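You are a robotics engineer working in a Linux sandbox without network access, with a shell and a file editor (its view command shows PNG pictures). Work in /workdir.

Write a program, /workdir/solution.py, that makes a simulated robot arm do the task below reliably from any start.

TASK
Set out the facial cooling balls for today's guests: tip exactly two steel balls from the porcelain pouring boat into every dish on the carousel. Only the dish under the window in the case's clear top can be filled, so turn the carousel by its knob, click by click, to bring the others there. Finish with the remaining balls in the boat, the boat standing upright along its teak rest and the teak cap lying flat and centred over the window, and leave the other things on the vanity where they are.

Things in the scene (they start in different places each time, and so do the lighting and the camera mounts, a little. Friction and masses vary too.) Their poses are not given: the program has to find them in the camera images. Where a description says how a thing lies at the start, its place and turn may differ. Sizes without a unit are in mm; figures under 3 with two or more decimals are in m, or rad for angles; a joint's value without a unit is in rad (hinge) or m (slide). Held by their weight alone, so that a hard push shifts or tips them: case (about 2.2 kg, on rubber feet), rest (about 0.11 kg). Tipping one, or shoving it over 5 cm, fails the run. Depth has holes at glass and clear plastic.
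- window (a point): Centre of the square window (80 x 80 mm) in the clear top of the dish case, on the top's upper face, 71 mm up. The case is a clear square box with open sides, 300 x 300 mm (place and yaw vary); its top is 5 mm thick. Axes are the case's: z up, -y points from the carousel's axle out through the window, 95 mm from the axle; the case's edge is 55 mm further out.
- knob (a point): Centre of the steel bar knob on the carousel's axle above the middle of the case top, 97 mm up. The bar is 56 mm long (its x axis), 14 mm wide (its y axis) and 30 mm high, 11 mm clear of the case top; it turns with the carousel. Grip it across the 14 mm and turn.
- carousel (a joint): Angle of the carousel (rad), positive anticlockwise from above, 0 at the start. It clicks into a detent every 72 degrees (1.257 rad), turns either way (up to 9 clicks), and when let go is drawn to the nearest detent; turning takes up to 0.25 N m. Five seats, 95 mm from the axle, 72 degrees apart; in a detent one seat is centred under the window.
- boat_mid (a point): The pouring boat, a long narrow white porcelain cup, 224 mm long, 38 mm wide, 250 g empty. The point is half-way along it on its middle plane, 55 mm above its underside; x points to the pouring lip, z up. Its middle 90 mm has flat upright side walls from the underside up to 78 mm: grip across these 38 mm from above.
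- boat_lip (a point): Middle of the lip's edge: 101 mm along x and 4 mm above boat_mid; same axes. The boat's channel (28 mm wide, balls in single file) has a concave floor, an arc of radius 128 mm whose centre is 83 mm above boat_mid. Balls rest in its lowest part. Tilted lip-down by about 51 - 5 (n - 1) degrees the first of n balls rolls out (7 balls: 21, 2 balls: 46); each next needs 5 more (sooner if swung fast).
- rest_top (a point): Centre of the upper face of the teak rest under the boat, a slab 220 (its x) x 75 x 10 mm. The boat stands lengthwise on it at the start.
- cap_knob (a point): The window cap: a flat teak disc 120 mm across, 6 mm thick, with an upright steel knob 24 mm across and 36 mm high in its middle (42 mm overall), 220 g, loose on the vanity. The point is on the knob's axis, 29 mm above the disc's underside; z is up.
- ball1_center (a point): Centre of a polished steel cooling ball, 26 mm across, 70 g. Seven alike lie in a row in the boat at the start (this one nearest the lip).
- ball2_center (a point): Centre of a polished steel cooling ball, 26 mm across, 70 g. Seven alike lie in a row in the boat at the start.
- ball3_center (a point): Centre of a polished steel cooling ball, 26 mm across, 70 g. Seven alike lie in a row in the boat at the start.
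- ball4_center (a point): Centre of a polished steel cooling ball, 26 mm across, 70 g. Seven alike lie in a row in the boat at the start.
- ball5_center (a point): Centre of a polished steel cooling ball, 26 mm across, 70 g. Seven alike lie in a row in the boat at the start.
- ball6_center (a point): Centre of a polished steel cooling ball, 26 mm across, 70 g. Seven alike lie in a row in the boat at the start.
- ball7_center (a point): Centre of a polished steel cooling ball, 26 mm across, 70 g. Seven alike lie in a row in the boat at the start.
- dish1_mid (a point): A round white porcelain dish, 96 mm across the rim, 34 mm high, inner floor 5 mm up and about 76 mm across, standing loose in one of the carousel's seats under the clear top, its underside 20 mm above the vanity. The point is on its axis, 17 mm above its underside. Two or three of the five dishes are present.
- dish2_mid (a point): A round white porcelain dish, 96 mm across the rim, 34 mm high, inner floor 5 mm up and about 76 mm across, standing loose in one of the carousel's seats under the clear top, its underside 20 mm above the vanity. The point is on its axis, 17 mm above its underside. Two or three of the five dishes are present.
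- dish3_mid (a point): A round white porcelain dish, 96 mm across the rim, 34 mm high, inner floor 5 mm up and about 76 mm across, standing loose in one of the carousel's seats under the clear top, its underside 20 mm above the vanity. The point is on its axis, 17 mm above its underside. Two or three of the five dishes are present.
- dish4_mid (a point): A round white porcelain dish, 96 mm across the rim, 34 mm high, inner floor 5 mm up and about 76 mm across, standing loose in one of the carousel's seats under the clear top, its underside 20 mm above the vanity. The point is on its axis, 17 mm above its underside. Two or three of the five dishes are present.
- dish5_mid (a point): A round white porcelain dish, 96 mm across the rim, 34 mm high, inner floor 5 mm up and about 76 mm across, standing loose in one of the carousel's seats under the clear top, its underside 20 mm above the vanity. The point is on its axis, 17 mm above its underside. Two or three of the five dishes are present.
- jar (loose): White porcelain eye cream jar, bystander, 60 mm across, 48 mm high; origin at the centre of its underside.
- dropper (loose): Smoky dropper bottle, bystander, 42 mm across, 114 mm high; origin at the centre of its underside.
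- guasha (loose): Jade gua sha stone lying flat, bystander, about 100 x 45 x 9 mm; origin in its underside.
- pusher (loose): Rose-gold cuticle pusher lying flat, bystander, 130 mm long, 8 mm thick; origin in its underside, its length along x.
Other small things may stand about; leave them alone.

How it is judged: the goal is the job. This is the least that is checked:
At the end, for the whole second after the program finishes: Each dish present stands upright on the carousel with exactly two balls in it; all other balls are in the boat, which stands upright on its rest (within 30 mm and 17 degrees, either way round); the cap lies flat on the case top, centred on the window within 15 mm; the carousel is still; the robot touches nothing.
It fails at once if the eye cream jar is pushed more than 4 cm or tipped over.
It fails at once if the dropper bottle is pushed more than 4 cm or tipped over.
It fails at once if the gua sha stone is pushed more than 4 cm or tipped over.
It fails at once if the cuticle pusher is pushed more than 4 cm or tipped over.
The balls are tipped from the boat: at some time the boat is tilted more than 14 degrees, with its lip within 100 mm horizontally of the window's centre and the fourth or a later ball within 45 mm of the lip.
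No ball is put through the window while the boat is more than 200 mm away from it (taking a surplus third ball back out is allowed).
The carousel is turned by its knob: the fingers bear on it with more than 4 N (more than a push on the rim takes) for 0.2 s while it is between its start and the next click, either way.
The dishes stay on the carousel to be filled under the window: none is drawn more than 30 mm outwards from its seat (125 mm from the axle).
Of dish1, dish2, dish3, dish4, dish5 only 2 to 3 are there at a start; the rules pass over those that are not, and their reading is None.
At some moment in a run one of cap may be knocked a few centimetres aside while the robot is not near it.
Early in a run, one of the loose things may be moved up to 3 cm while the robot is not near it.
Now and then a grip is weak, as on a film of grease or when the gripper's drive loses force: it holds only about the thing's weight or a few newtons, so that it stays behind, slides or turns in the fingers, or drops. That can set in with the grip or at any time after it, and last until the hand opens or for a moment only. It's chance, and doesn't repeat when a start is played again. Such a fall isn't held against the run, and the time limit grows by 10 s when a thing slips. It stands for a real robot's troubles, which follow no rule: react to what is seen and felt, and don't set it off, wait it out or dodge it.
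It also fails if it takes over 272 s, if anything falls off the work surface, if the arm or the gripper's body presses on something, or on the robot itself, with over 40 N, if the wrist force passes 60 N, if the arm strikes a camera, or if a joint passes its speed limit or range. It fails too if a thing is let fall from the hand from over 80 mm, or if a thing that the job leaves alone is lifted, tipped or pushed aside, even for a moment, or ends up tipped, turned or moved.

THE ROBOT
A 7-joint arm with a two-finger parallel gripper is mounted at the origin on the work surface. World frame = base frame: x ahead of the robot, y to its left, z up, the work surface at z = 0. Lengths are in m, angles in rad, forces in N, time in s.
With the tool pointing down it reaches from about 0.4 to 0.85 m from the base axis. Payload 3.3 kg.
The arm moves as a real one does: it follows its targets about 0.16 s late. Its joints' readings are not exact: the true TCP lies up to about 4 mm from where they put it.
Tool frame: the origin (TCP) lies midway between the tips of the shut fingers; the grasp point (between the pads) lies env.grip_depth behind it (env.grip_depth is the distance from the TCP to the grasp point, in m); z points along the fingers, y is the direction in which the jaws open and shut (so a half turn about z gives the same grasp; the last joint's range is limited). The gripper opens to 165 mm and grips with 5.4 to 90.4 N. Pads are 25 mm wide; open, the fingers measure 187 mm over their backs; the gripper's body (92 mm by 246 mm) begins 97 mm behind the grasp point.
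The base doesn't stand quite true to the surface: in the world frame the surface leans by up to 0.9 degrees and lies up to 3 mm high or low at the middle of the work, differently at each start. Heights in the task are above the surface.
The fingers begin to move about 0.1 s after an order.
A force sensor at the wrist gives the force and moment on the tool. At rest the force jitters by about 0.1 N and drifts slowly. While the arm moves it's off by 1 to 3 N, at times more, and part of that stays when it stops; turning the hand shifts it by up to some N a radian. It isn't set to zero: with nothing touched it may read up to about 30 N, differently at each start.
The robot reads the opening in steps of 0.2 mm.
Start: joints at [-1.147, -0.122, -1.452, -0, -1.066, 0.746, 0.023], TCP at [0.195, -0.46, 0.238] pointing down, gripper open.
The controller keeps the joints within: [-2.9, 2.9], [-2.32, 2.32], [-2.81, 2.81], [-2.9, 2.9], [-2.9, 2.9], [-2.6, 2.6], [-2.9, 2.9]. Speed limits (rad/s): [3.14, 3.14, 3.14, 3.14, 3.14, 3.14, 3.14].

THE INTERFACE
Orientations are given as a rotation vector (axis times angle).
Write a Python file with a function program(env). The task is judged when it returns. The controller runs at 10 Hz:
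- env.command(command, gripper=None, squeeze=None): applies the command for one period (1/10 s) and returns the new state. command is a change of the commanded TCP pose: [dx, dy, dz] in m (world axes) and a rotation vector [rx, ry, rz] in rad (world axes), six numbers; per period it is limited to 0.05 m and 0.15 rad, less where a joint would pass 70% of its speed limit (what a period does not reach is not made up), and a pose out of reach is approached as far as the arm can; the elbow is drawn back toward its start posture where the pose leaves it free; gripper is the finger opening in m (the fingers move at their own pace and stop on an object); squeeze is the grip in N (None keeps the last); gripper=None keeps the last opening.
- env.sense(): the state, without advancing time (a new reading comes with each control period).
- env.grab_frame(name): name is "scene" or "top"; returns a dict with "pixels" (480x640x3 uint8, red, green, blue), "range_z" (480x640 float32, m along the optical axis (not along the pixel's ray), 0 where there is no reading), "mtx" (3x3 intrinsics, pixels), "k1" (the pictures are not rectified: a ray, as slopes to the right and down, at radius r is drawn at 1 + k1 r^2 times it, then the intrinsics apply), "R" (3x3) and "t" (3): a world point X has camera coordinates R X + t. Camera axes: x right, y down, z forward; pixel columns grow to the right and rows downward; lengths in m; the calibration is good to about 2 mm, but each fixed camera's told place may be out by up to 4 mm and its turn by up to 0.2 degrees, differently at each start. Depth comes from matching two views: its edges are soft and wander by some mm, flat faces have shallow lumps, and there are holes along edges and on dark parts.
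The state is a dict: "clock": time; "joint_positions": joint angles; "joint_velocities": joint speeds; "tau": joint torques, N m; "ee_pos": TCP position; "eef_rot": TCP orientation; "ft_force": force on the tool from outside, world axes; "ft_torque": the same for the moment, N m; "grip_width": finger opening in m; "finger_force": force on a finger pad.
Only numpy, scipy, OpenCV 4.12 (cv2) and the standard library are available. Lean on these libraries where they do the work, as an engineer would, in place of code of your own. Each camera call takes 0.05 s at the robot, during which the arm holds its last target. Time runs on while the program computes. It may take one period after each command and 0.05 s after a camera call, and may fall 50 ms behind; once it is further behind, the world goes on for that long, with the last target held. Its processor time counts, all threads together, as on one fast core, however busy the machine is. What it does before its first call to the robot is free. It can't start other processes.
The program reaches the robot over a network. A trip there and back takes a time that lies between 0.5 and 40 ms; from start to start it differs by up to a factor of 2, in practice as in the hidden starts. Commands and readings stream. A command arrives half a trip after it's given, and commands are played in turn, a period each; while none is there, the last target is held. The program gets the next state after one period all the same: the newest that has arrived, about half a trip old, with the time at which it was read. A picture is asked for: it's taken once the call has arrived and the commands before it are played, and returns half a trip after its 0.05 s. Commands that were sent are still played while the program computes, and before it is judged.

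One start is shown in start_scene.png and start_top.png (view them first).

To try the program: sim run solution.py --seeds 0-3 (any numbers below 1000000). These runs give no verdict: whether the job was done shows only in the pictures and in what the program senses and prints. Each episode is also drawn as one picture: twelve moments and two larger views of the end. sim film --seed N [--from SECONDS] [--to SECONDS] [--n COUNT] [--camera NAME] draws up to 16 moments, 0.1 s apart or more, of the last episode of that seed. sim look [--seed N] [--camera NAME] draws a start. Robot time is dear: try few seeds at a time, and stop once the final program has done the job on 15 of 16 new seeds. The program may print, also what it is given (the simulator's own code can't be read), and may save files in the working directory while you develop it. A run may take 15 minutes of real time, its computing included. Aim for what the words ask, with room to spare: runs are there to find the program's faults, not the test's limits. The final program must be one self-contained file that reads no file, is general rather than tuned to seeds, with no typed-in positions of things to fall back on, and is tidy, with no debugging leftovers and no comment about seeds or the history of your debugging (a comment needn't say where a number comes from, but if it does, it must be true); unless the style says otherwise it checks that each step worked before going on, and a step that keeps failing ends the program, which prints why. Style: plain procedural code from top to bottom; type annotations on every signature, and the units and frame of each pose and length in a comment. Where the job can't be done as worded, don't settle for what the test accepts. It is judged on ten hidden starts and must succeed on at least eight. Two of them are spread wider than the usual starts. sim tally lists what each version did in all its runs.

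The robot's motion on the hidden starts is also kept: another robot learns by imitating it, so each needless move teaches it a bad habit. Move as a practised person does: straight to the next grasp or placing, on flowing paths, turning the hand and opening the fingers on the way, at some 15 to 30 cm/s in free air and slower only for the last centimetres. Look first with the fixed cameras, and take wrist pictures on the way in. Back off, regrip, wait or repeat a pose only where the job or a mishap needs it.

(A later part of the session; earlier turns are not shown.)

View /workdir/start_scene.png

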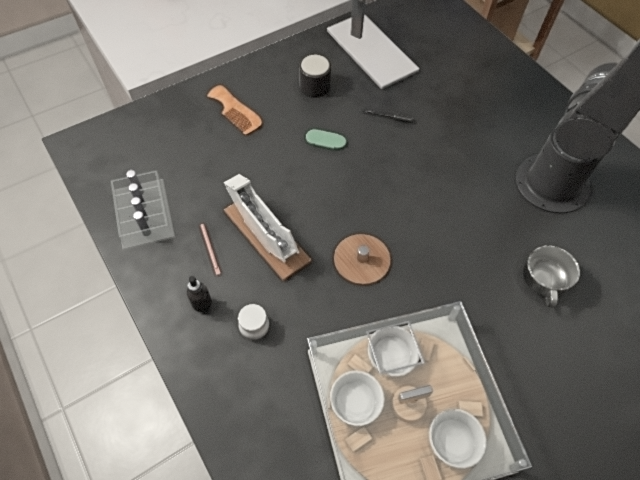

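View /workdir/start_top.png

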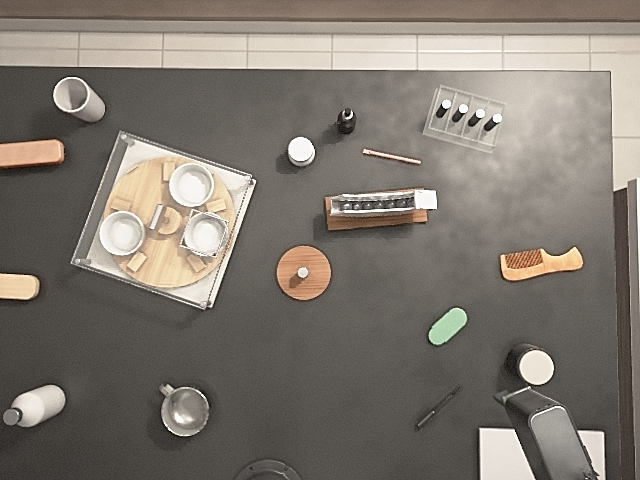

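```bash
cd /workdir && sim tally | tail -6; wc -l solution.py; diff <(grep -v 'print("DBG' dbg.py) solution.py && echo same
```

```bash
cd /workdir && cat solution.py | sed -n 1,560p
```

```bash
cd /workdir && cat solution.py | sed -n '561,$p'
```

```text
version 8, dev_i2.py: 2 runs, on seeds 10-11; peak wrist force 27 N, highest fall 95 mm, largest shift of a thing to be left alone 0 mm
version 9, dev_i3.py: 2 runs, on seeds 11-12; peak wrist force 22 N, highest fall 91 mm, largest shift of a thing to be left alone 0 mm
version 10, solution.py: 8 runs, on seeds 100-107; peak wrist force 21 N, highest fall 95 mm, largest shift of a thing to be left alone 0 mm
version 11, solution.py: 16 runs, on seeds 200-215; peak wrist force 30 N, highest fall 96 mm, largest shift of a thing to be left alone 0 mm
version 12, dev_dbg.py: 4 runs, on seeds 300-303; peak wrist force 19 N, highest fall 70 mm, largest shift of a thing to be left alone 0 mm
The program as it stands hasn't run.
1087 solution.py
same
```

```text
"""Tip two steel balls into every dish on the carousel, put the boat back and cap the window.

Units: m, rad, N, s. Unless a comment says otherwise, everything is given in the table frame: the
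robot's base frame tilted and raised onto the vanity, so that z is the height above the vanity.
A spot is [x, y, heading] of a thing, the heading being that of its x axis, anticlockwise from above.
A pose is [x, y, z, heading, lean] of the hand: the grasp point, the heading of the tool's x axis,
and the lean about the jaw axis (0: fingers straight down; positive: wrist ahead along the heading).
"""
from dataclasses import dataclass
from functools import partial
from itertools import permutations, product
from typing import Any, Callable, NamedTuple

import cv2
import numpy as np
from scipy import ndimage
from scipy.optimize import least_squares
from scipy.spatial.transform import Rotation

Array = np.ndarray
cv2.setNumThreads(1)

PERIOD = 0.1                    # s, control period
CAMERAS = ("top", "scene")
CELL = 0.004                    # m, cell of the maps of the vanity
MAP_XY = np.dstack(np.meshgrid(np.arange(0.15, 0.95, CELL), np.arange(-0.65, 0.65, CELL)))  # m, the arm's reach

CASE_TOP = 0.071                # m above the vanity
SEAT_RADIUS = 0.095             # m from the axle, also to the window's centre
CASE_EDGE = 0.055               # m from the window's centre outwards
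SEATS = 5
CLICK = 2 * np.pi / SEATS       # rad
KNOB_Z = 0.097                  # m above the vanity
KNOB_SIZE = (0.056, 0.014, 0.030)       # m, knob frame
REST_TOP = 0.010                # m above the vanity
TEAK = 0.06                      # least redness of teak

CAP_RADIUS = 0.060              # m
CAP_THICKNESS = 0.006           # m
CAP_KNOB_WIDTH = 0.024          # m
CAP_GRIP_Z = 0.030              # m above the cap's underside

BALLS = 7                       # in the boat at the start
BALLS_PER_DISH = 2
BALL_SIZE = 0.026               # m
BALL_WEIGHT = 0.69              # N
BALL_Z = 0.038                  # m above the vanity, centre of a ball in a dish
LIP_SHORT = 0.026               # m that the lip stays short of the window's centre, as a ball flies on ahead

BOAT_WIDTH = 0.038              # m
BOAT_MID_Z = 0.055              # m above the boat's underside
RIM = np.array([[0.045, 0.023], [0.072, 0.040]])        # m, [x, z] in the boat frame: where its walls rise to the prow
LIP = np.array([0.101, 0.004])                          # m, [x, z] in the boat frame
ARC_CENTRE = np.array([0.0, 0.083])                     # m, [x, z] in the boat frame
HULL = np.linspace([0.105, -0.003], [0.045, -0.055], 61)    # m, [x, z] in the boat frame: its underside, lip to foot
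PROW_Z = 0.024                  # m above boat_mid, the walls beside the lip as the soft depth picture shows them
HULL_GAP = 0.006                # m between the hull and the case top when pouring
CARRY_Z = 0.084                 # m above the vanity, the boat's underside on its way
FOOT_Z = 0.057                  # m above the vanity, the boat's foot at its lowest beside the case: over jar and cap
BACK_LEAN = np.radians(20)      # the hand takes the boat leaning back, so it pours near upright and hides no dish
CREEP = np.radians(2.5)         # rad/s of tilt while a ball is about to go
TIP_BACK = np.radians(4.5)        # rad that the lip is raised after a dish's last ball
LEAN_MOMENT = 2.4               # N m per rad of lean, from the weight of hand and boat

START_TCP = np.array([0.195, -0.46, 0.238])             # m, base frame: the controller's target at the start
WRIST_RANGE = 2.8               # rad, usable part of the last joint's range
WRIST_RATE = 1.6                # rad/s asked of the last joint at most
UP = np.array([0, 0, 1.0, 0, 0])                        # a pose's change per m of lift
HOVER_Z = 0.16                  # m above the vanity: the fingers pass over everything
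FAST, MEDIUM, SLOW = 0.28, 0.15, 0.03                   # m/s
KNOB_OPENING, BOAT_OPENING, CAP_OPENING, BALL_OPENING = 0.05, 0.07, 0.065, 0.038        # m
KNOB_GRIP, BOAT_GRIP, CAP_GRIP, BALL_GRIP = 50, 80, 50, 25                              # N
LANDING_GRIP = 20               # N: light enough for a thing to settle in the fingers as it is set down
TRIES = 4                       # of any step


# ---------------------------------------------------------------- seeing

class Camera(NamedTuple):
    """A fixed camera, placed in the table frame."""
    name: str
    mtx: Array          # intrinsics, pixels
    k1: float
    rot: Array          # table axes -> camera axes
    eye: Array          # m, the camera's place
    rays: Array         # per pixel: m travelled along the table axes per m of depth


class View(NamedTuple):
    """One picture."""
    camera: Camera
    rgb: Array
    depth: Array        # m along the optical axis, 0 in holes
    height: Array       # m above the vanity, NaN in holes
    redness: Array      # about 0 on grey and white, over 0.1 on wood, whatever the light


def unit(heading: float) -> Array:
    """Horizontal unit vector [x, y] of a heading (rad)."""
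    return np.array([np.cos(heading), np.sin(heading)])


def wrap(angle: float, period: float = 2 * np.pi) -> float:
    """The equivalent of an angle (rad) that is nearest to 0."""
    return (angle + period / 2) % period - period / 2


def level_camera(name: str, frame: dict) -> tuple[Camera, Array]:
    """Place a camera over the vanity it sees; also the plane z = a x + b y + c (m, base frame) as [a, b, c]."""
    rows, cols = frame["range_z"].shape
    mtx = np.asarray(frame["mtx"], float)
    drawn = ((np.dstack(np.meshgrid(np.arange(cols), np.arange(rows))) - mtx[:2, 2]) / mtx[0, 0]).astype("f4")
    radius2 = drawn[..., :1] ** 2 + drawn[..., 1:] ** 2
    slopes = drawn / (1 + frame["k1"] * radius2 / (1 + frame["k1"] * radius2) ** 2)
    rays = np.dstack([slopes, np.ones((rows, cols), "f4")])
    points = ((rays[::5, ::5] * frame["range_z"][::5, ::5, None] - frame["t"]) @ frame["R"]).reshape(-1, 3)
    reach = np.hypot(points[:, 0], points[:, 1])
    points = points[(points[:, 0] > 0.15) & (reach < 0.85) & (np.abs(points[:, 2]) < 0.03)]
    design, plane = np.c_[points[:, :2], np.ones(len(points))], np.zeros(3)
    for band in (0.03, 0.012, 0.007, 0.006):
        near = np.abs(design @ plane - points[:, 2]) < band
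        plane = np.linalg.lstsq(design[near], points[near, 2], rcond=None)[0]
    tilt = table_tilt(plane).as_matrix()
    rot = frame["R"] @ tilt
    eye = (-frame["R"].T @ frame["t"] - [0, 0, plane[2]]) @ tilt
    return Camera(name, mtx, frame["k1"], rot, eye, cv2.transform(rays, rot.T)), plane


def table_tilt(plane: Array) -> Rotation:
    """Table axes -> base axes, for the plane z = a x + b y + c (m, base frame)."""
    return Rotation.from_rotvec([plane[1], -plane[0], 0])


def make_view(camera: Camera, frame: dict) -> View:
    """Add heights and white-balanced colour to a camera's frame."""
    depth = frame["range_z"]
    height = np.where(depth > 0, np.float32(camera.eye[2]) + depth * camera.rays[..., 2], np.float32("nan"))
    red, _, blue = cv2.split(frame["pixels"].astype("f4"))
    redness = (red - blue) / (red + blue + 20)
    grey = np.median(redness[::8, ::8][np.abs(height[::8, ::8]) < 0.006])
    return View(camera, frame["pixels"], depth, height, redness - grey)


def project(camera: Camera, points: Array) -> Array:
    """Pixels [column, row] of points (m)."""
    local = ((points - camera.eye) @ camera.rot.T).astype("f4")
    slopes = local[..., :2] / local[..., 2:]
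    slopes *= 1 + camera.k1 * (slopes[..., :1] ** 2 + slopes[..., 1:] ** 2)
    return (slopes * camera.mtx[0, 0] + camera.mtx[:2, 2]).astype("f4")


def on_level(camera: Camera, mask: Array, z: float) -> Array:
    """Points [x, y] (m) where the rays of the masked pixels meet the level z (m)."""
    rays = camera.rays[mask]
    return camera.eye[:2] + rays[:, :2] * (z - camera.eye[2]) / rays[:, 2:]


def points_of(view: View, mask: Array) -> Array:
    """Measured points (m) of the masked pixels."""
    mask = mask & (view.depth > 0)
    return view.camera.eye + view.camera.rays[mask] * view.depth[mask][:, None]


def sample(camera: Camera, image: Array, xy: Array, z: float) -> Array:
    """An image's values at a grid of points xy (m) on the level z (m); NaN outside the picture."""
    pixels = project(camera, np.dstack([xy, np.full(xy.shape[:2], z)]))
    return cv2.remap(image, pixels, None, cv2.INTER_LINEAR, borderValue=(np.nan,) * 4)


def patch(centre: Array, radius: float, spacing: float) -> tuple[Array, Array]:
    """A square grid of points [x, y] (m) about a centre, and their distances (m) from it."""
    offsets = np.dstack(np.meshgrid(*[np.arange(-radius, radius + spacing / 2, spacing)] * 2))
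    return centre + offsets, np.linalg.norm(offsets, axis=2)


def blobs(mask: Array, least: int, most: int) -> list[Array]:
    """Masks of the connected regions with a pixel count between two bounds."""
    _, labels, stats, _ = cv2.connectedComponentsWithStats(mask.astype("u1"), connectivity=4)
    return [labels == k for k, area in enumerate(stats[:, cv2.CC_STAT_AREA]) if k and least <= area <= most]


def find_case(view: View) -> tuple[Array, float] | None:
    """The case's spot (axle; heading from the window to the axle) and the knob bar's heading.

    The clear top is a hole in the depth picture, in which the window and the knob are islands.
    """
    solid = cv2.medianBlur((view.depth > 0).astype("u1"), 3)
    solid = cv2.morphologyEx(solid, cv2.MORPH_OPEN, np.ones((3, 3)))
    windows, knobs = [], []
    for island in blobs(solid, 120, 4000):
        island = cv2.morphologyEx(island.astype("u1"), cv2.MORPH_CLOSE, np.ones((5, 5))) > 0
        centre, sides, _ = cv2.minAreaRect(on_level(view.camera, island, CASE_TOP - 0.001).astype("f4"))
        if 0.074 < min(sides) and max(sides) < 0.094:
            windows.append(np.array(centre))
        elif 0.045 < max(sides) < 0.08 and abs(np.nanmedian(view.height[island]) - KNOB_Z) < 0.025:
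            knobs.append(island)
    for knob in knobs:
        axle, bar = fit_knob(view.camera, knob)
        for window in windows:
            inward = axle - window
            if abs(np.linalg.norm(inward) - SEAT_RADIUS) < 0.006:
                return np.r_[axle, np.arctan2(inward[1], inward[0])], bar
    return None


def fit_knob(camera: Camera, island: Array) -> tuple[Array, float]:
    """The axle [x, y] (m) and the bar's heading (rad, modulo pi) from the bar's silhouette."""
    outline = on_level(camera, island, KNOB_Z)
    axle = outline.mean(axis=0)
    # Seen aslant, the bar's footprint is smeared along the line of sight; that spread is taken off.
    smear = (axle - camera.eye[:2]) / (camera.eye[2] - KNOB_Z) * KNOB_SIZE[2]
    spread = np.cov(outline.T) - np.outer(smear, smear) / 12
    return axle, 0.5 * np.arctan2(2 * spread[0, 1], spread[0, 0] - spread[1, 1])


def seat_xy(case: Array, seat: int) -> Array:
    """Centre [x, y] (m) of a seat, counted anticlockwise from the one under the window."""
    return case[:2] - SEAT_RADIUS * unit(case[2] + seat * CLICK)


def seat_redness(view: View, case: Array) -> Array:
    """Per seat, how much redder than the whitest seat it is; NaN for a seat outside the picture."""
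    colours = np.full(SEATS, np.nan)
    for seat in range(SEATS):
        grid, distance = patch(seat_xy(case, seat), 0.034, 0.002)
        values = sample(view.camera, view.redness, grid, 0.045)[distance < 0.034]
        if np.isfinite(values).mean() > 0.5:
            colours[seat] = np.nanmedian(values)
    return colours - np.nanmin(colours)


def find_boat(view: View) -> Array | None:
    """The spot of boat_mid, heading to the lip, if the boat is in full view and upright."""
    tall = (view.height > 0.045) & (view.height < 0.145)
    for blob in blobs(cv2.morphologyEx(tall.astype("u1"), cv2.MORPH_CLOSE, np.ones((3, 3))), 700, 6000):
        points = points_of(view, blob & tall)
        centre = points[:, :2].mean(axis=0)
        along = np.linalg.eigh(np.cov(points[:, :2].T))[1][:, 1]
        if np.dot((points[:, :2] - centre) @ along, points[:, 2]) > 0:     # the hooded tail is the higher end
            along = -along
        across = np.array([-along[1], along[0]])
        ends = np.percentile((points[:, :2] - centre) @ along, [1, 99])
        sides = np.percentile((points[:, :2] - centre) @ across, [3, 97])
        if 0.2 < np.ptp(ends) < 0.235 and 0.028 < np.ptp(sides) < 0.055:
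            mid = centre + (ends.mean() + 0.007) * along + sides.mean() * across
            return np.r_[mid, np.arctan2(along[1], along[0])]
    return None


def fit_cap_rim(view: View, centre: Array, top: float) -> tuple[Array, float]:
    """Refine the cap's centre [x, y] by its colour edge on the level top (m); also the share of the rim found."""
    spokes = np.array([unit(angle) for angle in np.linspace(0, 2 * np.pi, 72, endpoint=False)])
    radii = CAP_RADIUS + np.arange(-0.012, 0.0121, 0.0005)
    profiles = sample(view.camera, view.redness, centre + spokes[:, None] * radii[:, None], top)
    falls = -ndimage.gaussian_filter1d(np.nan_to_num(profiles), 3, order=1, mode="nearest")
    edges = radii[falls.argmax(axis=1)] - CAP_RADIUS
    clear = falls.max(axis=1) > 0.4 * np.percentile(falls.max(axis=1), 80)
    design = np.c_[spokes, np.ones(len(spokes))]        # shift of the centre, and colour bleeding over the rim
    fit = least_squares(lambda p: (design @ p - edges) * clear, np.zeros(3), loss="cauchy", f_scale=0.0015).x
    return centre + fit[:2], np.mean(clear & (np.abs(design @ fit - edges) < 0.002)) * (abs(fit[2]) < 0.005)


def find_cap(view: View, base: float) -> Array | None:
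    """The cap's centre [x, y] (m), if it lies flat on the level base (m); part of it may be hidden."""
    top = base + CAP_THICKNESS
    teak = (view.redness > TEAK) & (np.abs(view.height - top) < 0.02)
    in_sight = ~(view.height > top + 0.05)
    maps = np.nan_to_num(sample(view.camera, np.dstack([teak, in_sight]).astype("f4"), MAP_XY, top))
    _, distance = patch(np.zeros(2), CAP_RADIUS + 0.014, CELL)
    shares = []         # of teak in what can be seen of the disc, and of a ring around it
    for inner, outer in ((0.02, CAP_RADIUS - 0.003), (CAP_RADIUS + 0.004, CAP_RADIUS + 0.014)):
        ring = (distance > inner) & (distance < outer)
        sums = cv2.filter2D(maps, -1, ring / ring.sum())
        shares.append(sums[..., 0] / np.maximum(sums[..., 1], 0.6))
    score = shares[0] - shares[1]
    while score.max() > 0.5:
        peak = MAP_XY[np.unravel_index(score.argmax(), score.shape)]
        centre, rim = fit_cap_rim(view, peak, top)
        if rim > 0.45 or score.max() > 0.75:         # the rest scores up to 0.6, but is not round
            return centre
        score[np.linalg.norm(MAP_XY - peak, axis=2) < CAP_RADIUS] = 0
    return None


def find_rest(view: View) -> Array | None:
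    """The rest's spot (heading modulo pi), if it lies bare and in full view."""
    for blob in blobs((view.redness > TEAK) & (np.abs(view.height - REST_TOP) < 0.025), 1500, 9000):
        outline = on_level(view.camera, blob, REST_TOP - 0.002).astype("f4")
        centre, sides, angle = cv2.minAreaRect(outline)
        bare = blob.sum() > 0.9 * cv2.contourArea(cv2.convexHull(cv2.findNonZero(blob.astype("u1"))))
        if bare and 0.216 < max(sides) < 0.236 and 0.072 < min(sides) < 0.089:
            return np.r_[centre, np.radians(angle + 90 * (sides[1] > sides[0]))]
    return None


def dish_in_sight(view: View, dish: Array) -> bool:
    """Whether the camera looks unhindered through the window into the dish centred at dish (m)."""
    grid, distance = patch(dish, 0.026, 0.002)
    return np.mean(sample(view.camera, view.height, grid, BALL_Z)[distance < 0.026] < CASE_TOP) > 0.6


def find_balls(view: View, dish: Array) -> list[Array]:
    """Places [x, y] (m) of the balls in the dish centred at dish (m): highlights that outshine a ring around them."""
    grid, distance = patch(dish, 0.045, 0.001)
    level = BALL_Z + 0.01
    grey = sample(view.camera, cv2.cvtColor(view.rgb, cv2.COLOR_RGB2GRAY).astype("f4"), grid, level)
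    grey = cv2.GaussianBlur(np.nan_to_num(grey), (0, 0), 1.3) + 1
    ring = cv2.circle(np.zeros((17, 17), "u1"), (8, 8), 8, 1)
    hidden = ndimage.binary_dilation(sample(view.camera, view.height, grid, level) > CASE_TOP + 0.01, iterations=4)
    glint = (1 - cv2.dilate(grey, ring) / grey) * ((distance < 0.034) & ~hidden)
    balls = []
    while glint.max() > 0.16:
        balls.append(grid[np.unravel_index(glint.argmax(), glint.shape)])
        glint[np.linalg.norm(grid - balls[-1], axis=2) < 0.02] = 0
    return balls


# ---------------------------------------------------------------- moving

class Failure(Exception):
    """A step that keeps failing; it ends the program."""


@dataclass
class Robot:
    """The link to the robot, and what has been measured and ordered so far."""
    env: Any
    cameras: dict[str, Camera]
    tilt: Rotation      # table axes -> base axes
    origin: Array       # m, base frame: origin of the table frame
    states: list[dict]  # all readings, the newest last
    pose: Array         # last ordered pose
    velocity: Array     # its change per s


def look(robot: Robot, name: str) -> View:
    """Take a picture."""
    return make_view(robot.cameras[name], robot.env.grab_frame(name))


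def force(robot: Robot, samples: int = 1) -> Array:
    """Mean of the newest wrist force readings (N, base axes), sensor offset included."""
    return np.mean([state["ft_force"] for state in robot.states[-samples:]], axis=0)


def tcp_of(robot: Robot, pose: Array) -> tuple[Array, Rotation]:
    """The TCP's place (m) and orientation in the base frame, for a pose."""
    turn = robot.tilt * Rotation.from_euler("ZYX", [pose[3], pose[4], np.pi])
    return robot.origin + robot.tilt.apply(pose[:3]) + turn.apply([0, 0, robot.env.grip_depth]), turn


def measured_pose(robot: Robot) -> Array:
    """The pose according to the joints' readings."""
    turn = Rotation.from_rotvec(robot.states[-1]["eef_rot"])
    grasp = robot.states[-1]["ee_pos"] - turn.apply([0, 0, robot.env.grip_depth])
    heading, lean, _ = (robot.tilt.inv() * turn).as_euler("ZYX")
    return np.r_[robot.tilt.inv().apply(grasp - robot.origin), robot.pose[3] + wrap(heading - robot.pose[3]), lean]


def at_height(pose: Array, z: float) -> Array:
    """The same pose at another height (m)."""
    return np.r_[pose[:2], z, pose[3:]]


def step(robot: Robot, pose: Array, opening: float | None = None, squeeze: float | None = None) -> None:
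    """Order a pose, and optionally a finger opening (m) and a grip (N), for one period."""
    old_place, old_turn = tcp_of(robot, robot.pose)
    new_place, new_turn = tcp_of(robot, pose)
    change = np.r_[new_place - old_place, (new_turn * old_turn.inv()).as_rotvec()]
    robot.states.append(robot.env.command(change, gripper=opening, squeeze=squeeze))
    robot.pose, robot.velocity = np.array(pose), (pose - robot.pose) / PERIOD


def halt(robot: Robot) -> None:
    """Stop where the hand is now, taking back the orders that it still lags behind."""
    step(robot, measured_pose(robot))
    step(robot, robot.pose)


def plan(robot: Robot, legs: list[tuple[Array, float]], blend: float, turn_rate: float = 1.3) -> Array:
    """One pose per period along legs (end pose, speed in m/s), turning at up to turn_rate (rad/s).

    A moving average over the time blend (s) rounds the corners and ramps the speed from the present one.
    """
    coast = robot.velocity * blend / 2
    poses, times = [robot.pose - coast, robot.pose + coast], [-blend, 0.0]
    for pose, speed in legs:
        change = pose - poses[-1]
        wrist = change[3] - np.arctan2(pose[1], pose[0]) + np.arctan2(poses[-1][1], poses[-1][0])
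        times.append(times[-1] + max(np.linalg.norm(change[:3]) / speed, np.linalg.norm(change[3:]) / turn_rate,
                                     (abs(wrist) + abs(change[4])) / WRIST_RATE, 1e-3))
        poses.append(pose)
    ticks = np.arange(1, np.ceil((times[-1] + blend) / PERIOD) + 1) * PERIOD
    window = ticks[:, None] - np.linspace(0, blend, 25)
    return np.column_stack([np.interp(window, times, values).mean(axis=1) for values in np.transpose(poses)])


def follow(robot: Robot, path: Array, opening: float | None = None, stop: Callable[[], bool] | None = None) -> bool:
    """Run along a planned path, setting the finger opening (m) on the way. False if stop() ended it early."""
    for pose in path:
        step(robot, pose, opening)
        if stop is not None and stop():
            return False
    return True


def grasp_headings(xy: Array, heading: float, end_xy: Array, turn: float) -> list[float]:
    """Those half-turn equivalents of a heading at xy (m) that leave the last joint room for a turn (rad) at end_xy."""
    def fits(place: Array, option: float) -> bool:
        return abs(np.pi - option + np.arctan2(place[1], place[0])) < WRIST_RANGE
    options = heading % np.pi + np.pi * np.arange(-1, 3)
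    return [option for option in options if fits(xy, option) and fits(end_xy, option + turn)]


def nearest_heading(robot: Robot, xy: Array, heading: float, end_xy: Array, turn: float) -> float:
    """Of the grasp_headings (rad), the one nearest to the hand's."""
    options = grasp_headings(xy, heading, end_xy, turn)
    if not options:
        raise Failure("the wrist cannot turn far enough for a grasp")
    return min(options, key=lambda option: abs(option - robot.pose[3]))


def approach(robot: Robot, grasp: Array) -> Array:
    """The path up, over and down to a grasp pose, unless the hand is there already."""
    if np.linalg.norm(grasp[:3] - robot.pose[:3]) < 0.012 and abs(grasp[3] - robot.pose[3]) < 0.1:
        return plan(robot, [(grasp, 0.08)], 0.1)
    legs = [(at_height(grasp, HOVER_Z), FAST), (grasp + 0.015 * UP, 0.2), (grasp, 0.08)]
    if robot.pose[2] < HOVER_Z - 0.02:
        legs.insert(0, (at_height(robot.pose, HOVER_Z), FAST))
    return plan(robot, legs, 0.5)


def reach(robot: Robot, path: Array, opening: float) -> bool:
    """Run along an approach with the fingers open (m). False if they land on something."""
    free = force(robot, 2)
    if not follow(robot, path, opening, lambda: robot.pose[2] < HOVER_Z - 0.01 and force(robot)[2] - free[2] > 7):
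        print("the fingers landed on something")
    elif np.linalg.norm((measured_pose(robot) - robot.pose)[:3]) > 0.02:
        raise Failure("the arm cannot reach a grasp")
    else:
        return True
    halt(robot)
    return False


def holding(robot: Robot, width: float, squeeze: float = 0.0) -> bool:
    """Whether a thing of a width (m) is between the fingers, borne on with most of the ordered grip (N)."""
    state = robot.states[-1]
    return abs(state["grip_width"] - width) < 0.004 and state["finger_force"] >= 0.6 * squeeze


def grip(robot: Robot, width: float, squeeze: float, opening: float) -> bool:
    """Shut the fingers on a thing of a width (m) with a force (N), afresh if the grip is weak.

    False, with the fingers at the opening (m) again, if no firm grip comes about.
    """
    for _ in range(2):
        for _ in range(8):
            step(robot, robot.pose, 0.0, squeeze)
            if holding(robot, width, squeeze):
                return True
        there = holding(robot, width)
        print("the grip is weak" if there else "the grip missed")
        release(robot, opening)
        if not there:
            break
    return False


def release(robot: Robot, opening: float) -> None:
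    """Open the fingers (m) and wait until they are nearly there."""
    for _ in range(8):
        step(robot, robot.pose, opening)
        if robot.states[-1]["grip_width"] > opening - 0.015:
            return


def set_down(robot: Robot, path: Array, width: float) -> bool:
    """Carry a thing of a width (m) along a path that ends straight down, until it lands. False if it is lost."""
    floor = path[-1]
    for pose in np.vstack([path, [floor] * 3]):
        low = pose[2] < floor[2] + 0.045 and np.linalg.norm(pose[:2] - floor[:2]) < 0.012
        step(robot, pose, None, LANDING_GRIP if low else None)
        if not holding(robot, width):
            return False
        carried = np.median([state["ft_force"][2] for state in robot.states[-12:-2]])
        if low and force(robot)[2] - carried > 4.5:
            step(robot, at_height(pose, measured_pose(robot)[2]))
            break
    return True


def stand_back(robot: Robot, opening: float) -> None:
    """Lift the open fingers (m) clear, and out of the cameras' line of sight to what was under them."""
    above = at_height(robot.pose, max(robot.pose[2], HOVER_Z))
    aside = robot.pose[:2] - robot.cameras["scene"].eye[:2]
    away = np.r_[above[:2] + 0.1 * aside / np.linalg.norm(aside), HOVER_Z + 0.06, above[3], 0]
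    follow(robot, plan(robot, [(above, 0.22), (away, FAST)], 0.5), opening)


# ---------------------------------------------------------------- the scene

@dataclass
class Scene:
    """What is known of the things on the vanity."""
    case: Array         # spot: axle; heading from the window to the axle
    bar: float          # rad, heading of the knob's bar at the start, relative to the case's
    clicks: int         # the carousel's turn since the start, modulo SEATS
    dishes: dict[int, int]      # balls in each dish, by its seat at the start
    boat: Array         # spot of boat_mid
    rest: Array         # spot
    cap: Array          # m, the cap's centre [x, y] and the level it lies on
    tall: Array         # m, points [x, y] of other things that a carried boat could hit


def connect(env: Any) -> tuple[Robot, list[View]]:
    """Set up the table frame and both cameras from the first pictures, which are also returned."""
    frames = {name: env.grab_frame(name) for name in CAMERAS}
    cameras, planes = zip(*(level_camera(name, frames[name]) for name in CAMERAS))
    plane = np.mean(planes, axis=0)
    views = [make_view(camera, frames[camera.name]) for camera in cameras]
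    cases = [find_case(view) for view in views]
    if all(case is not None for case in cases):         # each camera is off by some mm: they meet half-way
        axle = np.mean([case[0][:2] for case in cases], axis=0)
        for camera, case in zip(cameras, cases):
            camera.eye[:2] += axle - case[0][:2]
    robot = Robot(env, dict(zip(CAMERAS, cameras)), table_tilt(plane), np.array([0, 0, plane[2]]),
                  [env.sense()], np.array([0, 0, 0, np.pi, 0]), np.zeros(5))
    robot.pose = measured_pose(robot)
    sag = START_TCP - robot.states[-1]["ee_pos"]
    if np.linalg.norm(sag) < 0.008:
        robot.pose[:3] += sag       # commands are changes of the target, which the arm hangs a little below at first
    return robot, views


def survey(robot: Robot, views: list[View]) -> Scene:
    """Find everything, in the first pictures or else in fresh ones."""
    for _ in range(TRIES):
        sightings = [(view, found) for view in views if (found := find_case(view)) is not None]
        boat = next((found for view in views if (found := find_boat(view)) is not None), None)
        cap = next((found for view in views if (found := find_cap(view, 0.0)) is not None), None)
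        if sightings and boat is not None and cap is not None:
            break
        views = [look(robot, name) for name in CAMERAS]
    else:
        raise Failure("the case, the boat or the cap cannot be seen")
    case, bar = sightings[0][1]
    colours = np.nanmean([seat_redness(view, found[0]) for view, found in sightings], axis=0)
    seats = np.argsort(colours)
    count = 3 if colours[seats[2]] < (colours[seats[1]] + colours[seats[3]]) / 2 else 2
    tall = points_of(views[0], (views[0].height > 0.065) & (views[0].height < 0.2))[::4, :2]
    tall = tall[(np.linalg.norm(tall - case[:2], axis=1) > 0.22) & (distance_to_boat(tall, boat) > 0.035)]
    return Scene(case, bar - case[2], 0, {int(seat): 0 for seat in seats[:count]}, boat, boat, np.r_[cap, 0], tall)


def distance_to_boat(points: Array, spot: Array) -> Array:
    """Distances (m) of points [x, y] from the middle line of a boat at a spot."""
    offsets = points - spot[:2]
    along = np.clip(offsets @ unit(spot[2]), -0.12, 0.105)
    return np.linalg.norm(offsets - along[:, None] * unit(spot[2]), axis=1)
```

```text


def spots_differ(one: Array, other: Array, distance: float, angle: float) -> bool:
    """Whether two spots are more than a distance (m) or an angle (rad, either way round) apart."""
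    return np.linalg.norm(one[:2] - other[:2]) > distance or abs(wrap(one[2] - other[2], np.pi)) > angle


def boat_is_home(scene: Scene) -> bool:
    """Whether the boat stands well on its rest."""
    return not spots_differ(scene.boat, scene.rest, 0.018, np.radians(8))


def update_case(scene: Scene, view: View) -> bool:
    """Read the case's place and the carousel's turn from a picture. False if they are hidden."""
    found = find_case(view)
    if found is None:
        return False
    scene.case, bar = found
    errors = [abs(wrap(bar - scene.case[2] - scene.bar - clicks * CLICK, np.pi)) for clicks in range(SEATS)]
    scene.clicks = int(np.argmin(errors))
    return True


def update_boat(scene: Scene, view: View) -> bool:
    """Correct the boat's spot if a picture shows it elsewhere. False if it is not seen standing."""
    boat = find_boat(view)
    if boat is not None and spots_differ(boat, scene.boat, 0.009, np.radians(5)):
        scene.boat = boat
    return boat is not None


def update_rest(scene: Scene, view: View) -> None:
    """Correct the rest's spot if a picture shows it elsewhere."""
    rest = find_rest(view)
    if rest is not None and spots_differ(rest, scene.rest, 0.008, np.radians(4)):
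        scene.rest = rest


def update_cap(scene: Scene, view: View) -> bool:
    """Find the cap in a picture, on the vanity or on the case. False if it is not seen."""
    for level in (0.0, CASE_TOP):
        centre = find_cap(view, level)
        if centre is not None:
            scene.cap = np.r_[centre, level]
            return True
    return False


def refresh(robot: Robot, scene: Scene, update: Callable[[Scene, View], bool],
            names: tuple[str, ...] = CAMERAS) -> bool:
    """Try an update with one camera after another until it works."""
    return any(update(scene, look(robot, name)) for name in names)


def balls_in_boat(scene: Scene) -> int:
    """The balls not yet in a dish."""
    return BALLS - sum(scene.dishes.values())


# ---------------------------------------------------------------- the order of work

def clicks_between(turned: int, seat: int) -> int:
    """The shortest signed turn (clicks) that brings a dish's seat to the window, from so many clicks turned."""
    return (-seat - turned + 2) % SEATS - 2


def knob_grasp(scene: Scene, turned: int, clicks: int) -> tuple[list[float], int]:
    """The hand's headings (rad) for a turn by so many clicks, and the clicks that the wrist has room for."""
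    axle, bar = scene.case[:2], scene.case[2] + scene.bar + turned * CLICK
    if not grasp_headings(axle, bar, axle, clicks * CLICK):
        clicks = int(np.sign(clicks))
    return grasp_headings(axle, bar, axle, clicks * CLICK), clicks


def grasps_ahead(scene: Scene, order: tuple[int, ...]) -> list[tuple[list[float], float]]:
    """The grasps of knob and boat for filling dishes in an order: possible headings and the turn made (rad)."""
    grasps, turned = [], scene.clicks
    for seat in order:
        while clicks_between(turned, seat):
            headings, clicks = knob_grasp(scene, turned, clicks_between(turned, seat))
            grasps.append((headings, clicks * CLICK))
            turned += clicks
        grasps.append((grasp_headings(scene.boat[:2], scene.boat[2], seat_xy(scene.case, 0),
                                      wrap(scene.case[2] - scene.boat[2])), 0.0))
    return grasps


def least_twist(heading: float, grasps: list[tuple[list[float], float]]) -> tuple[float, float]:
    """The least effort (rad of turning) for a row of grasps from a heading, and the first one's heading for it."""
    if not grasps:
        return 0.0, heading
    (options, turn), *later = grasps
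    if not options:
        raise Failure("the wrist cannot turn far enough for a grasp")
    return min((np.pi + abs(option - heading) + 2 * abs(turn) + least_twist(option + turn, later)[0], option)
               for option in options)


# ---------------------------------------------------------------- the carousel

def turn_knob(robot: Robot, scene: Scene, order: tuple[int, ...]) -> None:
    """One go at turning the first dish of an order to the window."""
    _, clicks = knob_grasp(scene, scene.clicks, clicks_between(scene.clicks, order[0]))
    _, heading = least_twist(robot.pose[3], grasps_ahead(scene, order))
    turned = reach(robot, approach(robot, np.r_[scene.case[:2], KNOB_Z + 0.002, heading, 0]), KNOB_OPENING)
    free = force(robot, 2)
    turned = turned and grip(robot, KNOB_SIZE[1], KNOB_GRIP, KNOB_OPENING)
    if turned:
        path = plan(robot, [(robot.pose + [0, 0, 0, clicks * CLICK, 0], SLOW)], 0.4, 1.1)
        give = np.zeros(5)          # m: the hand yields to the axle instead of dragging the case
        for pose in np.vstack([path, path[-1]]):
            push = force(robot) - free
            give[:3] += 6e-5 * (push - np.clip(push, -2, 2))
            step(robot, pose + give)
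            turned = holding(robot, KNOB_SIZE[1])
            if not turned:
                print("the knob slipped in the fingers")
                break
        step(robot, robot.pose, KNOB_OPENING)
        update_boat(scene, look(robot, "top"))
        release(robot, KNOB_OPENING)
    if turned:
        scene.clicks = (scene.clicks + clicks) % SEATS
        return
    stand_back(robot, KNOB_OPENING)
    if not refresh(robot, scene, update_case):
        raise Failure("the knob cannot be seen")


# ---------------------------------------------------------------- the boat

class Hold(NamedTuple):
    """How the hand has the boat, and how it is to carry it."""
    turn: float         # rad, the hand's heading less the boat's: a multiple of pi
    side: int           # 1 if the tool's x axis points to the lip, -1 if to the tail
    heading: float      # rad, of the boat when pouring
    carry_z: float      # m, of boat_mid on the way


def tilted(point: Array, tilt: float) -> Array:
    """Points [x, z] of the boat frame as [ahead, up] (m) from boat_mid, the boat tilted lip-down (rad)."""
    return point @ np.array([[np.cos(tilt), -np.sin(tilt)], [np.sin(tilt), np.cos(tilt)]])


def spill_tilt(balls: int) -> float:
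    """The tilt (rad) at which the first of so many balls rolls out."""
    return np.radians(50.5 - 5 * (balls - 1))


def boat_pose(hold: Hold, spot: Array, z: float, tilt: float = 0.0) -> Array:
    """The hand's pose for boat_mid at a spot and a height (m), the boat tilted lip-down (rad)."""
    return np.r_[spot[:2], z, spot[2] + hold.turn, hold.side * (tilt - BACK_LEAN)]


def pouring_pose(scene: Scene, hold: Hold, aim: float, tilt: float) -> Array:
    """The hand's pose for a tilt (rad) at the window.

    The boat turns about the centre of its channel's arc, which does not swing the balls. That centre is
    placed so that a ball leaving at the tilt aim (rad) falls through the window. To keep the fall short,
    the hull just clears the case top's edge and the foot hangs down beside it.
    """
    behind = LIP_SHORT + tilted(LIP - ARC_CENTRE, aim)[0] + tilted(ARC_CENTRE, tilt)[0]
    spot = np.r_[seat_xy(scene.case, 0) - behind * unit(hold.heading), hold.heading]
    askew = wrap(hold.heading - scene.case[2])
    edge = behind - CASE_EDGE / np.cos(askew) - BOAT_WIDTH / 2 * abs(np.tan(askew))     # m ahead of boat_mid
    ahead, up = tilted(HULL, tilt).T
    z = max(CASE_TOP + HULL_GAP - up[ahead >= min(edge, ahead.max())].min(), FOOT_Z - up.min())
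    return boat_pose(hold, spot, z, tilt)


def plan_hold(scene: Scene, hand_heading: float) -> Hold:
    """For a grasp with the hand at a heading (rad): a way to the window, square to the case if nothing bars it."""
    def clearance(heading: float) -> float:
        end = np.r_[seat_xy(scene.case, 0) - (LIP_SHORT + LIP[0]) * unit(heading), heading]
        return min(distance_to_boat(scene.tall, spot).min(initial=0.075) for spot in np.linspace(scene.boat, end, 8))
    square = scene.boat[2] + wrap(scene.case[2] - scene.boat[2])
    heading = min(square + np.radians(np.arange(-24, 25, 4)),
                  key=lambda option: abs(option - square) - 30 * clearance(option))
    underside = CARRY_Z if clearance(heading) > 0.055 else 0.13
    turn = hand_heading - scene.boat[2]
    return Hold(turn, round(np.cos(turn)), heading, underside + BOAT_MID_Z)


def prow_height(robot: Robot, hold: Hold, view: View) -> float:
    """How high (m) the walls beside the lip are in the boat frame, were the boat held as planned; NaN if unseen."""
    pose = measured_pose(robot)
    ahead = unit(pose[3] - hold.turn)
    points = points_of(view, np.abs(view.height - pose[2]) < 0.09) - pose[:3]
    points = points[np.abs(points[:, :2] @ [-ahead[1], ahead[0]]) < 0.028]
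    profile = tilted(np.c_[points[:, :2] @ ahead, points[:, 2]], -(hold.side * pose[4] + BACK_LEAN))
    heights = profile[(np.abs(profile[:, 0] - 0.075) < 0.035) & (np.abs(profile[:, 1]) < 0.06), 1]
    return np.percentile(heights, 95) if len(heights) > 50 else np.nan


def pitch_moment(robot: Robot, hold: Hold) -> float:
    """The moment (N m) about the jaw axis, lip-down positive, less its steady change with the hand's lean."""
    pose = measured_pose(robot)
    return hold.side * (robot.states[-1]["ft_torque"][:2] @ unit(pose[3] + np.pi / 2) + LEAN_MOMENT * pose[4])


def tilt_until_ball_goes(robot: Robot, hold: Hold, pose_at: Callable[[float], Array],
                         tilt: float, due: float, limit: float) -> float:
    """Tilt on from tilt, creeping from just short of the tilt due up to a limit (rad), until a ball is felt to go.

    A ball rolling over the lip's edge tugs the lip down a moment before its weight is gone. Returns the tilt reached.
    """
    rates, moments, loads = [0.0], [], []
    while tilt < limit and holding(robot, BOAT_WIDTH, BOAT_GRIP):
        short = max(due - np.radians(2.5) - tilt, 0)
        rates.append(min(rates[-1] + np.radians(3), CREEP + 2.5 * short, np.radians(15)))
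        tilt += rates[-1] * PERIOD
        step(robot, pose_at(tilt))
        moments.append(pitch_moment(robot, hold))
        loads.append(force(robot)[2])
        if len(moments) > 5 and rates[-1] < 1.5 * CREEP:
            unrest = np.sqrt(max(rates[-5] / CREEP, 1))
            tugged = moments[-1] - np.median(moments[-5:-1]) > 0.028 * unrest
            lighter = loads[-1] - np.median(loads[-7:-1]) > 0.8 * BALL_WEIGHT * unrest
            if tugged or lighter:
                break
    return tilt


def count_fallen(robot: Robot, scene: Scene, seat: int, pause: Array) -> int:
    """Go to a pose while a ball falls, and count how many more the dish of a seat has, by sight and by weight."""
    load = np.median([state["ft_force"][2] for state in robot.states[-8:-1]])
    for periods in (6, 4):          # a ball may linger on the edge
        if not follow(robot, np.array([pause] * periods), stop=lambda: not holding(robot, BOAT_WIDTH, BOAT_GRIP)):
            break
        seen = len(find_balls(look(robot, "scene"), seat_xy(scene.case, 0))) - scene.dishes[seat]
        felt = force(robot, 3)[2] - load > 0.6 * BALL_WEIGHT        # the lip or the window's frame may hide a ball
        if seen > 0 or felt:
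            return max(seen, 1)
    return 0


def carry_to_window(robot: Robot, scene: Scene, hold: Hold, ready: Array) -> bool:
    """Lift the boat and carry it to the pose ready for pouring. False if the grip failed or the boat shifted in it."""
    free = force(robot, 2)
    for pose in plan(robot, [(boat_pose(hold, scene.boat, hold.carry_z), MEDIUM), (ready, 0.22)], 0.8, 0.5):
        step(robot, pose)
        if not holding(robot, BOAT_WIDTH, BOAT_GRIP):
            print("the grip on the boat gave way")
            if pose[2] < REST_TOP + BOAT_MID_Z + 0.02:
                halt(robot)
            return False
        if pose[2] > REST_TOP + BOAT_MID_Z + 0.04 and np.linalg.norm((force(robot) - free)[:2]) > 10:
            halt(robot)
            return False
    step(robot, ready)
    view = look(robot, "scene")
    update_rest(scene, view)
    shift = prow_height(robot, hold, view) - PROW_Z
    return np.isnan(shift) or abs(shift) < 0.013


def pour(robot: Robot, scene: Scene, hold: Hold, seat: int) -> bool:
    """Take the boat to the window and tip balls out until the dish of a seat has its share. False if the grip failed.

    The last ball is not waited for up to a tilt at which one more could come.
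    """
    due = spill_tilt(balls_in_boat(scene))
    empty = scene.dishes[seat] == 0
    pose_at = partial(pouring_pose, scene, hold, due + np.radians(2 if empty else 0))
    tilt, limit = due - np.radians(11), due + np.radians(6 if empty else 3.5)
    if not carry_to_window(robot, scene, hold, pose_at(tilt)):
        return False
    for _ in range(2 * TRIES):
        tilt = reached = tilt_until_ball_goes(robot, hold, pose_at, tilt, due, limit)
        late = reached - spill_tilt(balls_in_boat(scene))
        if scene.dishes[seat] == BALLS_PER_DISH - 1 or late > np.radians(2):
            tilt -= TIP_BACK        # at once: the row behind the last ball swings up to the lip within half a second
        gone = count_fallen(robot, scene, seat, pose_at(tilt))
        scene.dishes[seat] += gone
        if not holding(robot, BOAT_WIDTH, BOAT_GRIP):
            print("the grip on the boat gave way")
            return False
        if scene.dishes[seat] >= BALLS_PER_DISH or (reached >= limit and not gone):
            break
        if gone:
            due = spill_tilt(balls_in_boat(scene)) + min(late, 0)
            limit = spill_tilt(balls_in_boat(scene)) + max(late + np.radians(0.7), np.radians(2.2))
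    return True


def return_boat(robot: Robot, scene: Scene, hold: Hold, trusted: bool) -> None:
    """Stand the boat on its rest and let go; after a mishap feel the way down, and look where it stands."""
    home = np.r_[scene.rest[:2], scene.boat[2] + wrap(scene.rest[2] - scene.boat[2], np.pi)]
    landed = boat_pose(hold, home, REST_TOP + BOAT_MID_Z)
    legs = [(landed + (0.009 if trusted else 0.04) * UP, MEDIUM), (landed - 0.008 * UP, SLOW)]
    if np.linalg.norm(robot.pose[:2] - home[:2]) > 0.015:
        legs.insert(0, (at_height(landed, hold.carry_z), 0.22))
    elif robot.pose[2] < legs[0][0][2]:
        legs.pop(0)
    trusted = trusted or robot.pose[2] < landed[2] + 0.012      # it has hardly left the rest
    placed = holding(robot, BOAT_WIDTH) and set_down(robot, plan(robot, legs, 0.7, 0.8), BOAT_WIDTH)
    scene.boat = home
    if placed and trusted:
        step(robot, robot.pose, BOAT_OPENING)
        return
    print("the boat shifted in the hand" if placed else "the boat left the hand")
    if placed:
        release(robot, BOAT_OPENING)
    stand_back(robot, BOAT_OPENING)
    if not refresh(robot, scene, update_boat):
        follow(robot, plan(robot, [(np.r_[scene.case[:2], robot.pose[2:]], FAST)], 0.5))
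        if not refresh(robot, scene, update_boat):
            raise Failure("the boat is not seen standing anywhere")


def rehome_boat(robot: Robot, scene: Scene) -> None:
    """Bring a boat that stands off its rest back onto it."""
    for _ in range(TRIES):
        if boat_is_home(scene):
            return
        update_rest(scene, look(robot, "scene"))
        turn = wrap(scene.rest[2] - scene.boat[2], np.pi)
        hold = plan_hold(scene, nearest_heading(robot, scene.boat[:2], scene.boat[2], scene.rest[:2], turn))
        level = REST_TOP if distance_to_boat(scene.boat[None, :2], scene.rest)[0] < 0.04 else 0.0
        grasp = boat_pose(hold, scene.boat, level + BOAT_MID_Z)
        held = reach(robot, approach(robot, grasp), BOAT_OPENING) and grip(robot, BOAT_WIDTH, BOAT_GRIP, BOAT_OPENING)
        if held:
            follow(robot, plan(robot, [(at_height(grasp, hold.carry_z), MEDIUM)], 0.5))
        return_boat(robot, scene, hold, trusted=False)
    if not boat_is_home(scene):
        raise Failure("the boat cannot be stood on its rest")


def recount(robot: Robot, scene: Scene, seat: int) -> list[Array]:
    """Settle the count in the dish at the window by both cameras and the count so far. Returns the balls seen.

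    The window's frame can hide a ball from one camera, so one sighting is enough to make up the share.
    """
    dish, views = seat_xy(scene.case, 0), [look(robot, name) for name in CAMERAS]
    sightings = [find_balls(view, dish) for view in views if dish_in_sight(view, dish)]
    counts = [len(balls) for balls in sightings]
    vote = int(np.ceil(np.median([scene.dishes[seat], *counts])))
    vote = max(vote, min(max(counts, default=0), BALLS_PER_DISH))
    if vote != scene.dishes[seat]:
        print(f"the dish is seen to hold {vote} balls, not {scene.dishes[seat]}")
    scene.dishes[seat] = vote
    return max(sightings, key=len, default=[])


def fill_dish(robot: Robot, scene: Scene, order: tuple[int, ...]) -> None:
    """One go at the first dish of an order: take the boat, pour, and stand the boat on its rest again."""
    hold = plan_hold(scene, least_twist(robot.pose[3], grasps_ahead(scene, order))[1])
    if not reach(robot, approach(robot, boat_pose(hold, scene.boat, REST_TOP + BOAT_MID_Z)), BOAT_OPENING):
        return_boat(robot, scene, hold, trusted=False)
        return
    if not refresh(robot, scene, update_case, ("scene", "top") * 2):
        raise Failure("the case cannot be seen")
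    if clicks_between(scene.clicks, order[0]):
        print("the carousel is not at the right click")
        return
    gripped = grip(robot, BOAT_WIDTH, BOAT_GRIP, BOAT_OPENING)
    trusted = gripped and pour(robot, scene, hold, order[0])
    return_boat(robot, scene, hold, trusted)
    recount(robot, scene, order[0])
    release(robot, BOAT_OPENING)
    rehome_boat(robot, scene)


# ---------------------------------------------------------------- a surplus ball

def ball_grasp(scene: Scene, balls: list[Array], tried: list[Array]) -> Array:
    """The untried pose on one of the balls (m) with most room for the fingers among dish, window and other balls."""
    dish = seat_xy(scene.case, 0)
    case_axes = np.array([unit(scene.case[2]), unit(scene.case[2] + np.pi / 2)])
    outline = np.array([[x, side * (BALL_OPENING / 2 + y)]      # m, tool frame: the fingers' tips
                        for x in (-0.0125, 0, 0.0125) for y in (0, 0.011) for side in (-1, 1)])
    candidates = []
    for index, heading, shift in product(range(len(balls)), np.radians(np.arange(90, 270, 10)), (-0.008, 0, 0.008)):
        others = np.reshape(balls[:index] + balls[index + 1:], (-1, 1, 2))
        centre = balls[index] + shift * unit(heading)
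        fingers = centre + outline @ np.array([unit(heading), unit(heading + np.pi / 2)])
        room = min(0.043 - np.linalg.norm(fingers - dish, axis=1).max(),
                   0.04 - np.abs((fingers - dish) @ case_axes.T).max(),
                   np.linalg.norm(fingers - others, axis=2).min(initial=1) - 0.01)
        if all(spots_differ(np.r_[centre, heading], pose[[0, 1, 3]], 0.01, np.radians(25)) for pose in tried):
            candidates.append((room - 0.2 * abs(shift), *centre, heading))
    _, x, y, heading = max(candidates)
    return np.array([x, y, BALL_Z + 0.005, heading, 0])


def pick_ball(robot: Robot, scene: Scene, grasp: Array) -> bool:
    """Reach in through the middle of the window to a grasp pose and grip the ball there."""
    entry = np.r_[(grasp[:2] + seat_xy(scene.case, 0)) / 2, grasp[2:]]
    legs = [(at_height(robot.pose, HOVER_Z), FAST), (at_height(entry, HOVER_Z), FAST),
            (at_height(entry, CASE_TOP + 0.022), MEDIUM), (at_height(entry, CASE_TOP), SLOW),
            (at_height(grasp, CASE_TOP - 0.004), SLOW), (grasp, SLOW)]
    reach(robot, plan(robot, legs, 0.4), BALL_OPENING)
    return robot.pose[2] < BALL_Z + 0.018 and grip(robot, BALL_SIZE, BALL_GRIP, BALL_OPENING)


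def drop_in_boat(robot: Robot, scene: Scene, held: bool) -> bool:
    """Go from the dish to the boat and let go at the end of its row of balls. True if a ball was held all the way."""
    row_end = balls_in_boat(scene) * BALL_SIZE / 2 + 0.01       # m along the boat; further in it would lie on top
    rim = REST_TOP + BOAT_MID_Z + np.interp(row_end + 0.0125, *RIM.T)
    heading = nearest_heading(robot, scene.boat[:2], scene.boat[2], scene.boat[:2], 0.0)
    drop = np.r_[scene.boat[:2] + row_end * unit(scene.boat[2]), rim + 0.016, heading, 0]
    window = seat_xy(scene.case, 0)
    legs = [(np.r_[(robot.pose[:2] + window) / 2, CASE_TOP + 0.03, robot.pose[3:]], 0.1),
            (np.r_[window, HOVER_Z, robot.pose[3:]], MEDIUM), (at_height(drop, HOVER_Z), FAST), (drop, 0.1)]
    for pose in np.vstack([plan(robot, legs, 0.5), drop]):
        step(robot, pose)
        if held and not holding(robot, BALL_SIZE):
            held = False
            if np.linalg.norm(measured_pose(robot)[:2] - window) > 0.04:
                raise Failure("a ball was dropped outside the boat and the dishes")
    release(robot, BALL_SIZE + 0.025)
    return held


def take_balls_back(robot: Robot, scene: Scene, seat: int) -> None:
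    """Move surplus balls from the dish at the window back into the boat."""
    tried: list[Array] = []
    while True:
        balls = recount(robot, scene, seat)
        if scene.dishes[seat] <= BALLS_PER_DISH:
            return
        if not balls or len(tried) == 2 * TRIES:
            raise Failure("a surplus ball cannot be taken out of its dish")
        print("taking a surplus ball back")
        tried.append(ball_grasp(scene, balls, tried))
        scene.dishes[seat] -= drop_in_boat(robot, scene, pick_ball(robot, scene, tried[-1]))


# ---------------------------------------------------------------- the cap

def cap_grasp(robot: Robot, scene: Scene) -> Array:
    """The pose on the cap's knob, the hand's long body lying alongside the boat."""
    heading = nearest_heading(robot, scene.cap[:2], scene.boat[2] + np.pi / 2, seat_xy(scene.case, 0), 0.0)
    return np.r_[scene.cap[:2], scene.cap[2] + CAP_GRIP_Z, heading, 0]


def cap_carry_level(scene: Scene, target: Array) -> float:
    """The height (m) for the cap's underside on its way to a target [x, y] (m): higher past the boat or tall things."""
    way = np.linspace(scene.cap[:2], target, 20)
    gap = min(distance_to_boat(way, scene.boat).min() - BOAT_WIDTH / 2,
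              np.linalg.norm(scene.tall[:, None] - way, axis=2).min(initial=1))
    return CASE_TOP + 0.04 if gap > CAP_RADIUS + 0.015 else 0.145


def lay_cap(robot: Robot, scene: Scene, target: Array) -> None:
    """One go at laying the cap on the case top at a target [x, y] (m)."""
    grasp = cap_grasp(robot, scene)
    for pose in approach(robot, grasp):
        step(robot, pose, CAP_OPENING)
        if np.linalg.norm(pose[:2] - grasp[:2]) < 0.02:
            break
    seen = update_cap(scene, look(robot, "scene"))      # it may have been knocked aside since the last look
    grasp = cap_grasp(robot, scene)
    legs = [(at_height(grasp, max(grasp[2] + 0.05, HOVER_Z - 0.05)), 0.22)]
    legs += [(grasp + 0.015 * UP, 0.2), (grasp, 0.08)] if seen else [(grasp + 0.036 * UP, MEDIUM), (grasp, SLOW)]
    if reach(robot, plan(robot, legs, 0.5), CAP_OPENING) and grip(robot, CAP_KNOB_WIDTH, CAP_GRIP, CAP_OPENING):
        landed = np.r_[target, CASE_TOP + CAP_GRIP_Z, grasp[3:]]
        if scene.cap[2] > 0:        # on the case it may lie partly under the bar, so it is moved just off the top
            legs = [(grasp + 0.003 * UP, SLOW), (landed + 0.003 * UP, 0.08)]
        else:
            over = at_height(landed, cap_carry_level(scene, target) + CAP_GRIP_Z)
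            legs = [(at_height(grasp, over[2]), 0.22), (over, 0.25), (landed + 0.013 * UP, 0.12)]
        path = plan(robot, legs + [(landed - 0.008 * UP, SLOW)], 0.5)
        if follow(robot, path[:4], stop=lambda: not holding(robot, CAP_KNOB_WIDTH, CAP_GRIP)):
            path = path[4:]
        else:
            print("the grip on the cap gave way")
            halt(robot)
            path = plan(robot, [(grasp, 0.06)], 0.2)
        if set_down(robot, path, CAP_KNOB_WIDTH):
            release(robot, CAP_OPENING)
        else:
            print("the cap left the hand")
    stand_back(robot, CAP_OPENING)


# ---------------------------------------------------------------- the job

def serve_dish(robot: Robot, scene: Scene, order: tuple[int, ...]) -> None:
    """Bring the first dish of an order to the window and leave exactly its share of balls in it."""
    seat = order[0]
    for _ in range(2 * TRIES):
        if clicks_between(scene.clicks, seat):
            turn_knob(robot, scene, order)
        elif scene.dishes[seat] < BALLS_PER_DISH:
            fill_dish(robot, scene, order)
        else:
            take_balls_back(robot, scene, seat)
        if scene.dishes[seat] == BALLS_PER_DISH:
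            print(f"the dish in seat {seat} has its {BALLS_PER_DISH} balls")
            return
    raise Failure(f"after {2 * TRIES} goes a dish holds {scene.dishes[seat]} balls")


def close_window(robot: Robot, scene: Scene) -> None:
    """Lay the cap over the window, and see that it lies there."""
    update_cap(scene, look(robot, "scene"))
    window = target = seat_xy(scene.case, 0)
    for _ in range(TRIES):
        lay_cap(robot, scene, target)
        if not refresh(robot, scene, update_cap, ("scene", "top") * 2):
            raise Failure("the cap is not seen lying flat anywhere")
        offset = np.linalg.norm(scene.cap[:2] - window)
        if scene.cap[2] > 0 and offset < 0.009:
            print(f"the cap lies over the window, {1000 * offset:.0f} mm off its centre")
            return
        if offset < 0.02:
            target = target - (scene.cap[:2] - window) / 2
    raise Failure("the cap cannot be laid over the window")


def program(env: Any) -> None:
    """Do the job, or print why it cannot be done."""
    try:
        robot, views = connect(env)
        scene = survey(robot, views)
        order = min(permutations(scene.dishes),
                    key=lambda seats: least_twist(robot.pose[3], grasps_ahead(scene, seats)))
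        for done in range(len(order)):
            serve_dish(robot, scene, order[done:])
        close_window(robot, scene)
        if not refresh(robot, scene, update_boat):
            print("the boat is hidden from both cameras; it was last felt to land on its rest")
        rehome_boat(robot, scene)
        print(f"Done: {len(order)} dishes filled, the boat on its rest, the window capped.")
    except Failure as failure:
        print(f"Stopped: {failure}.")
```

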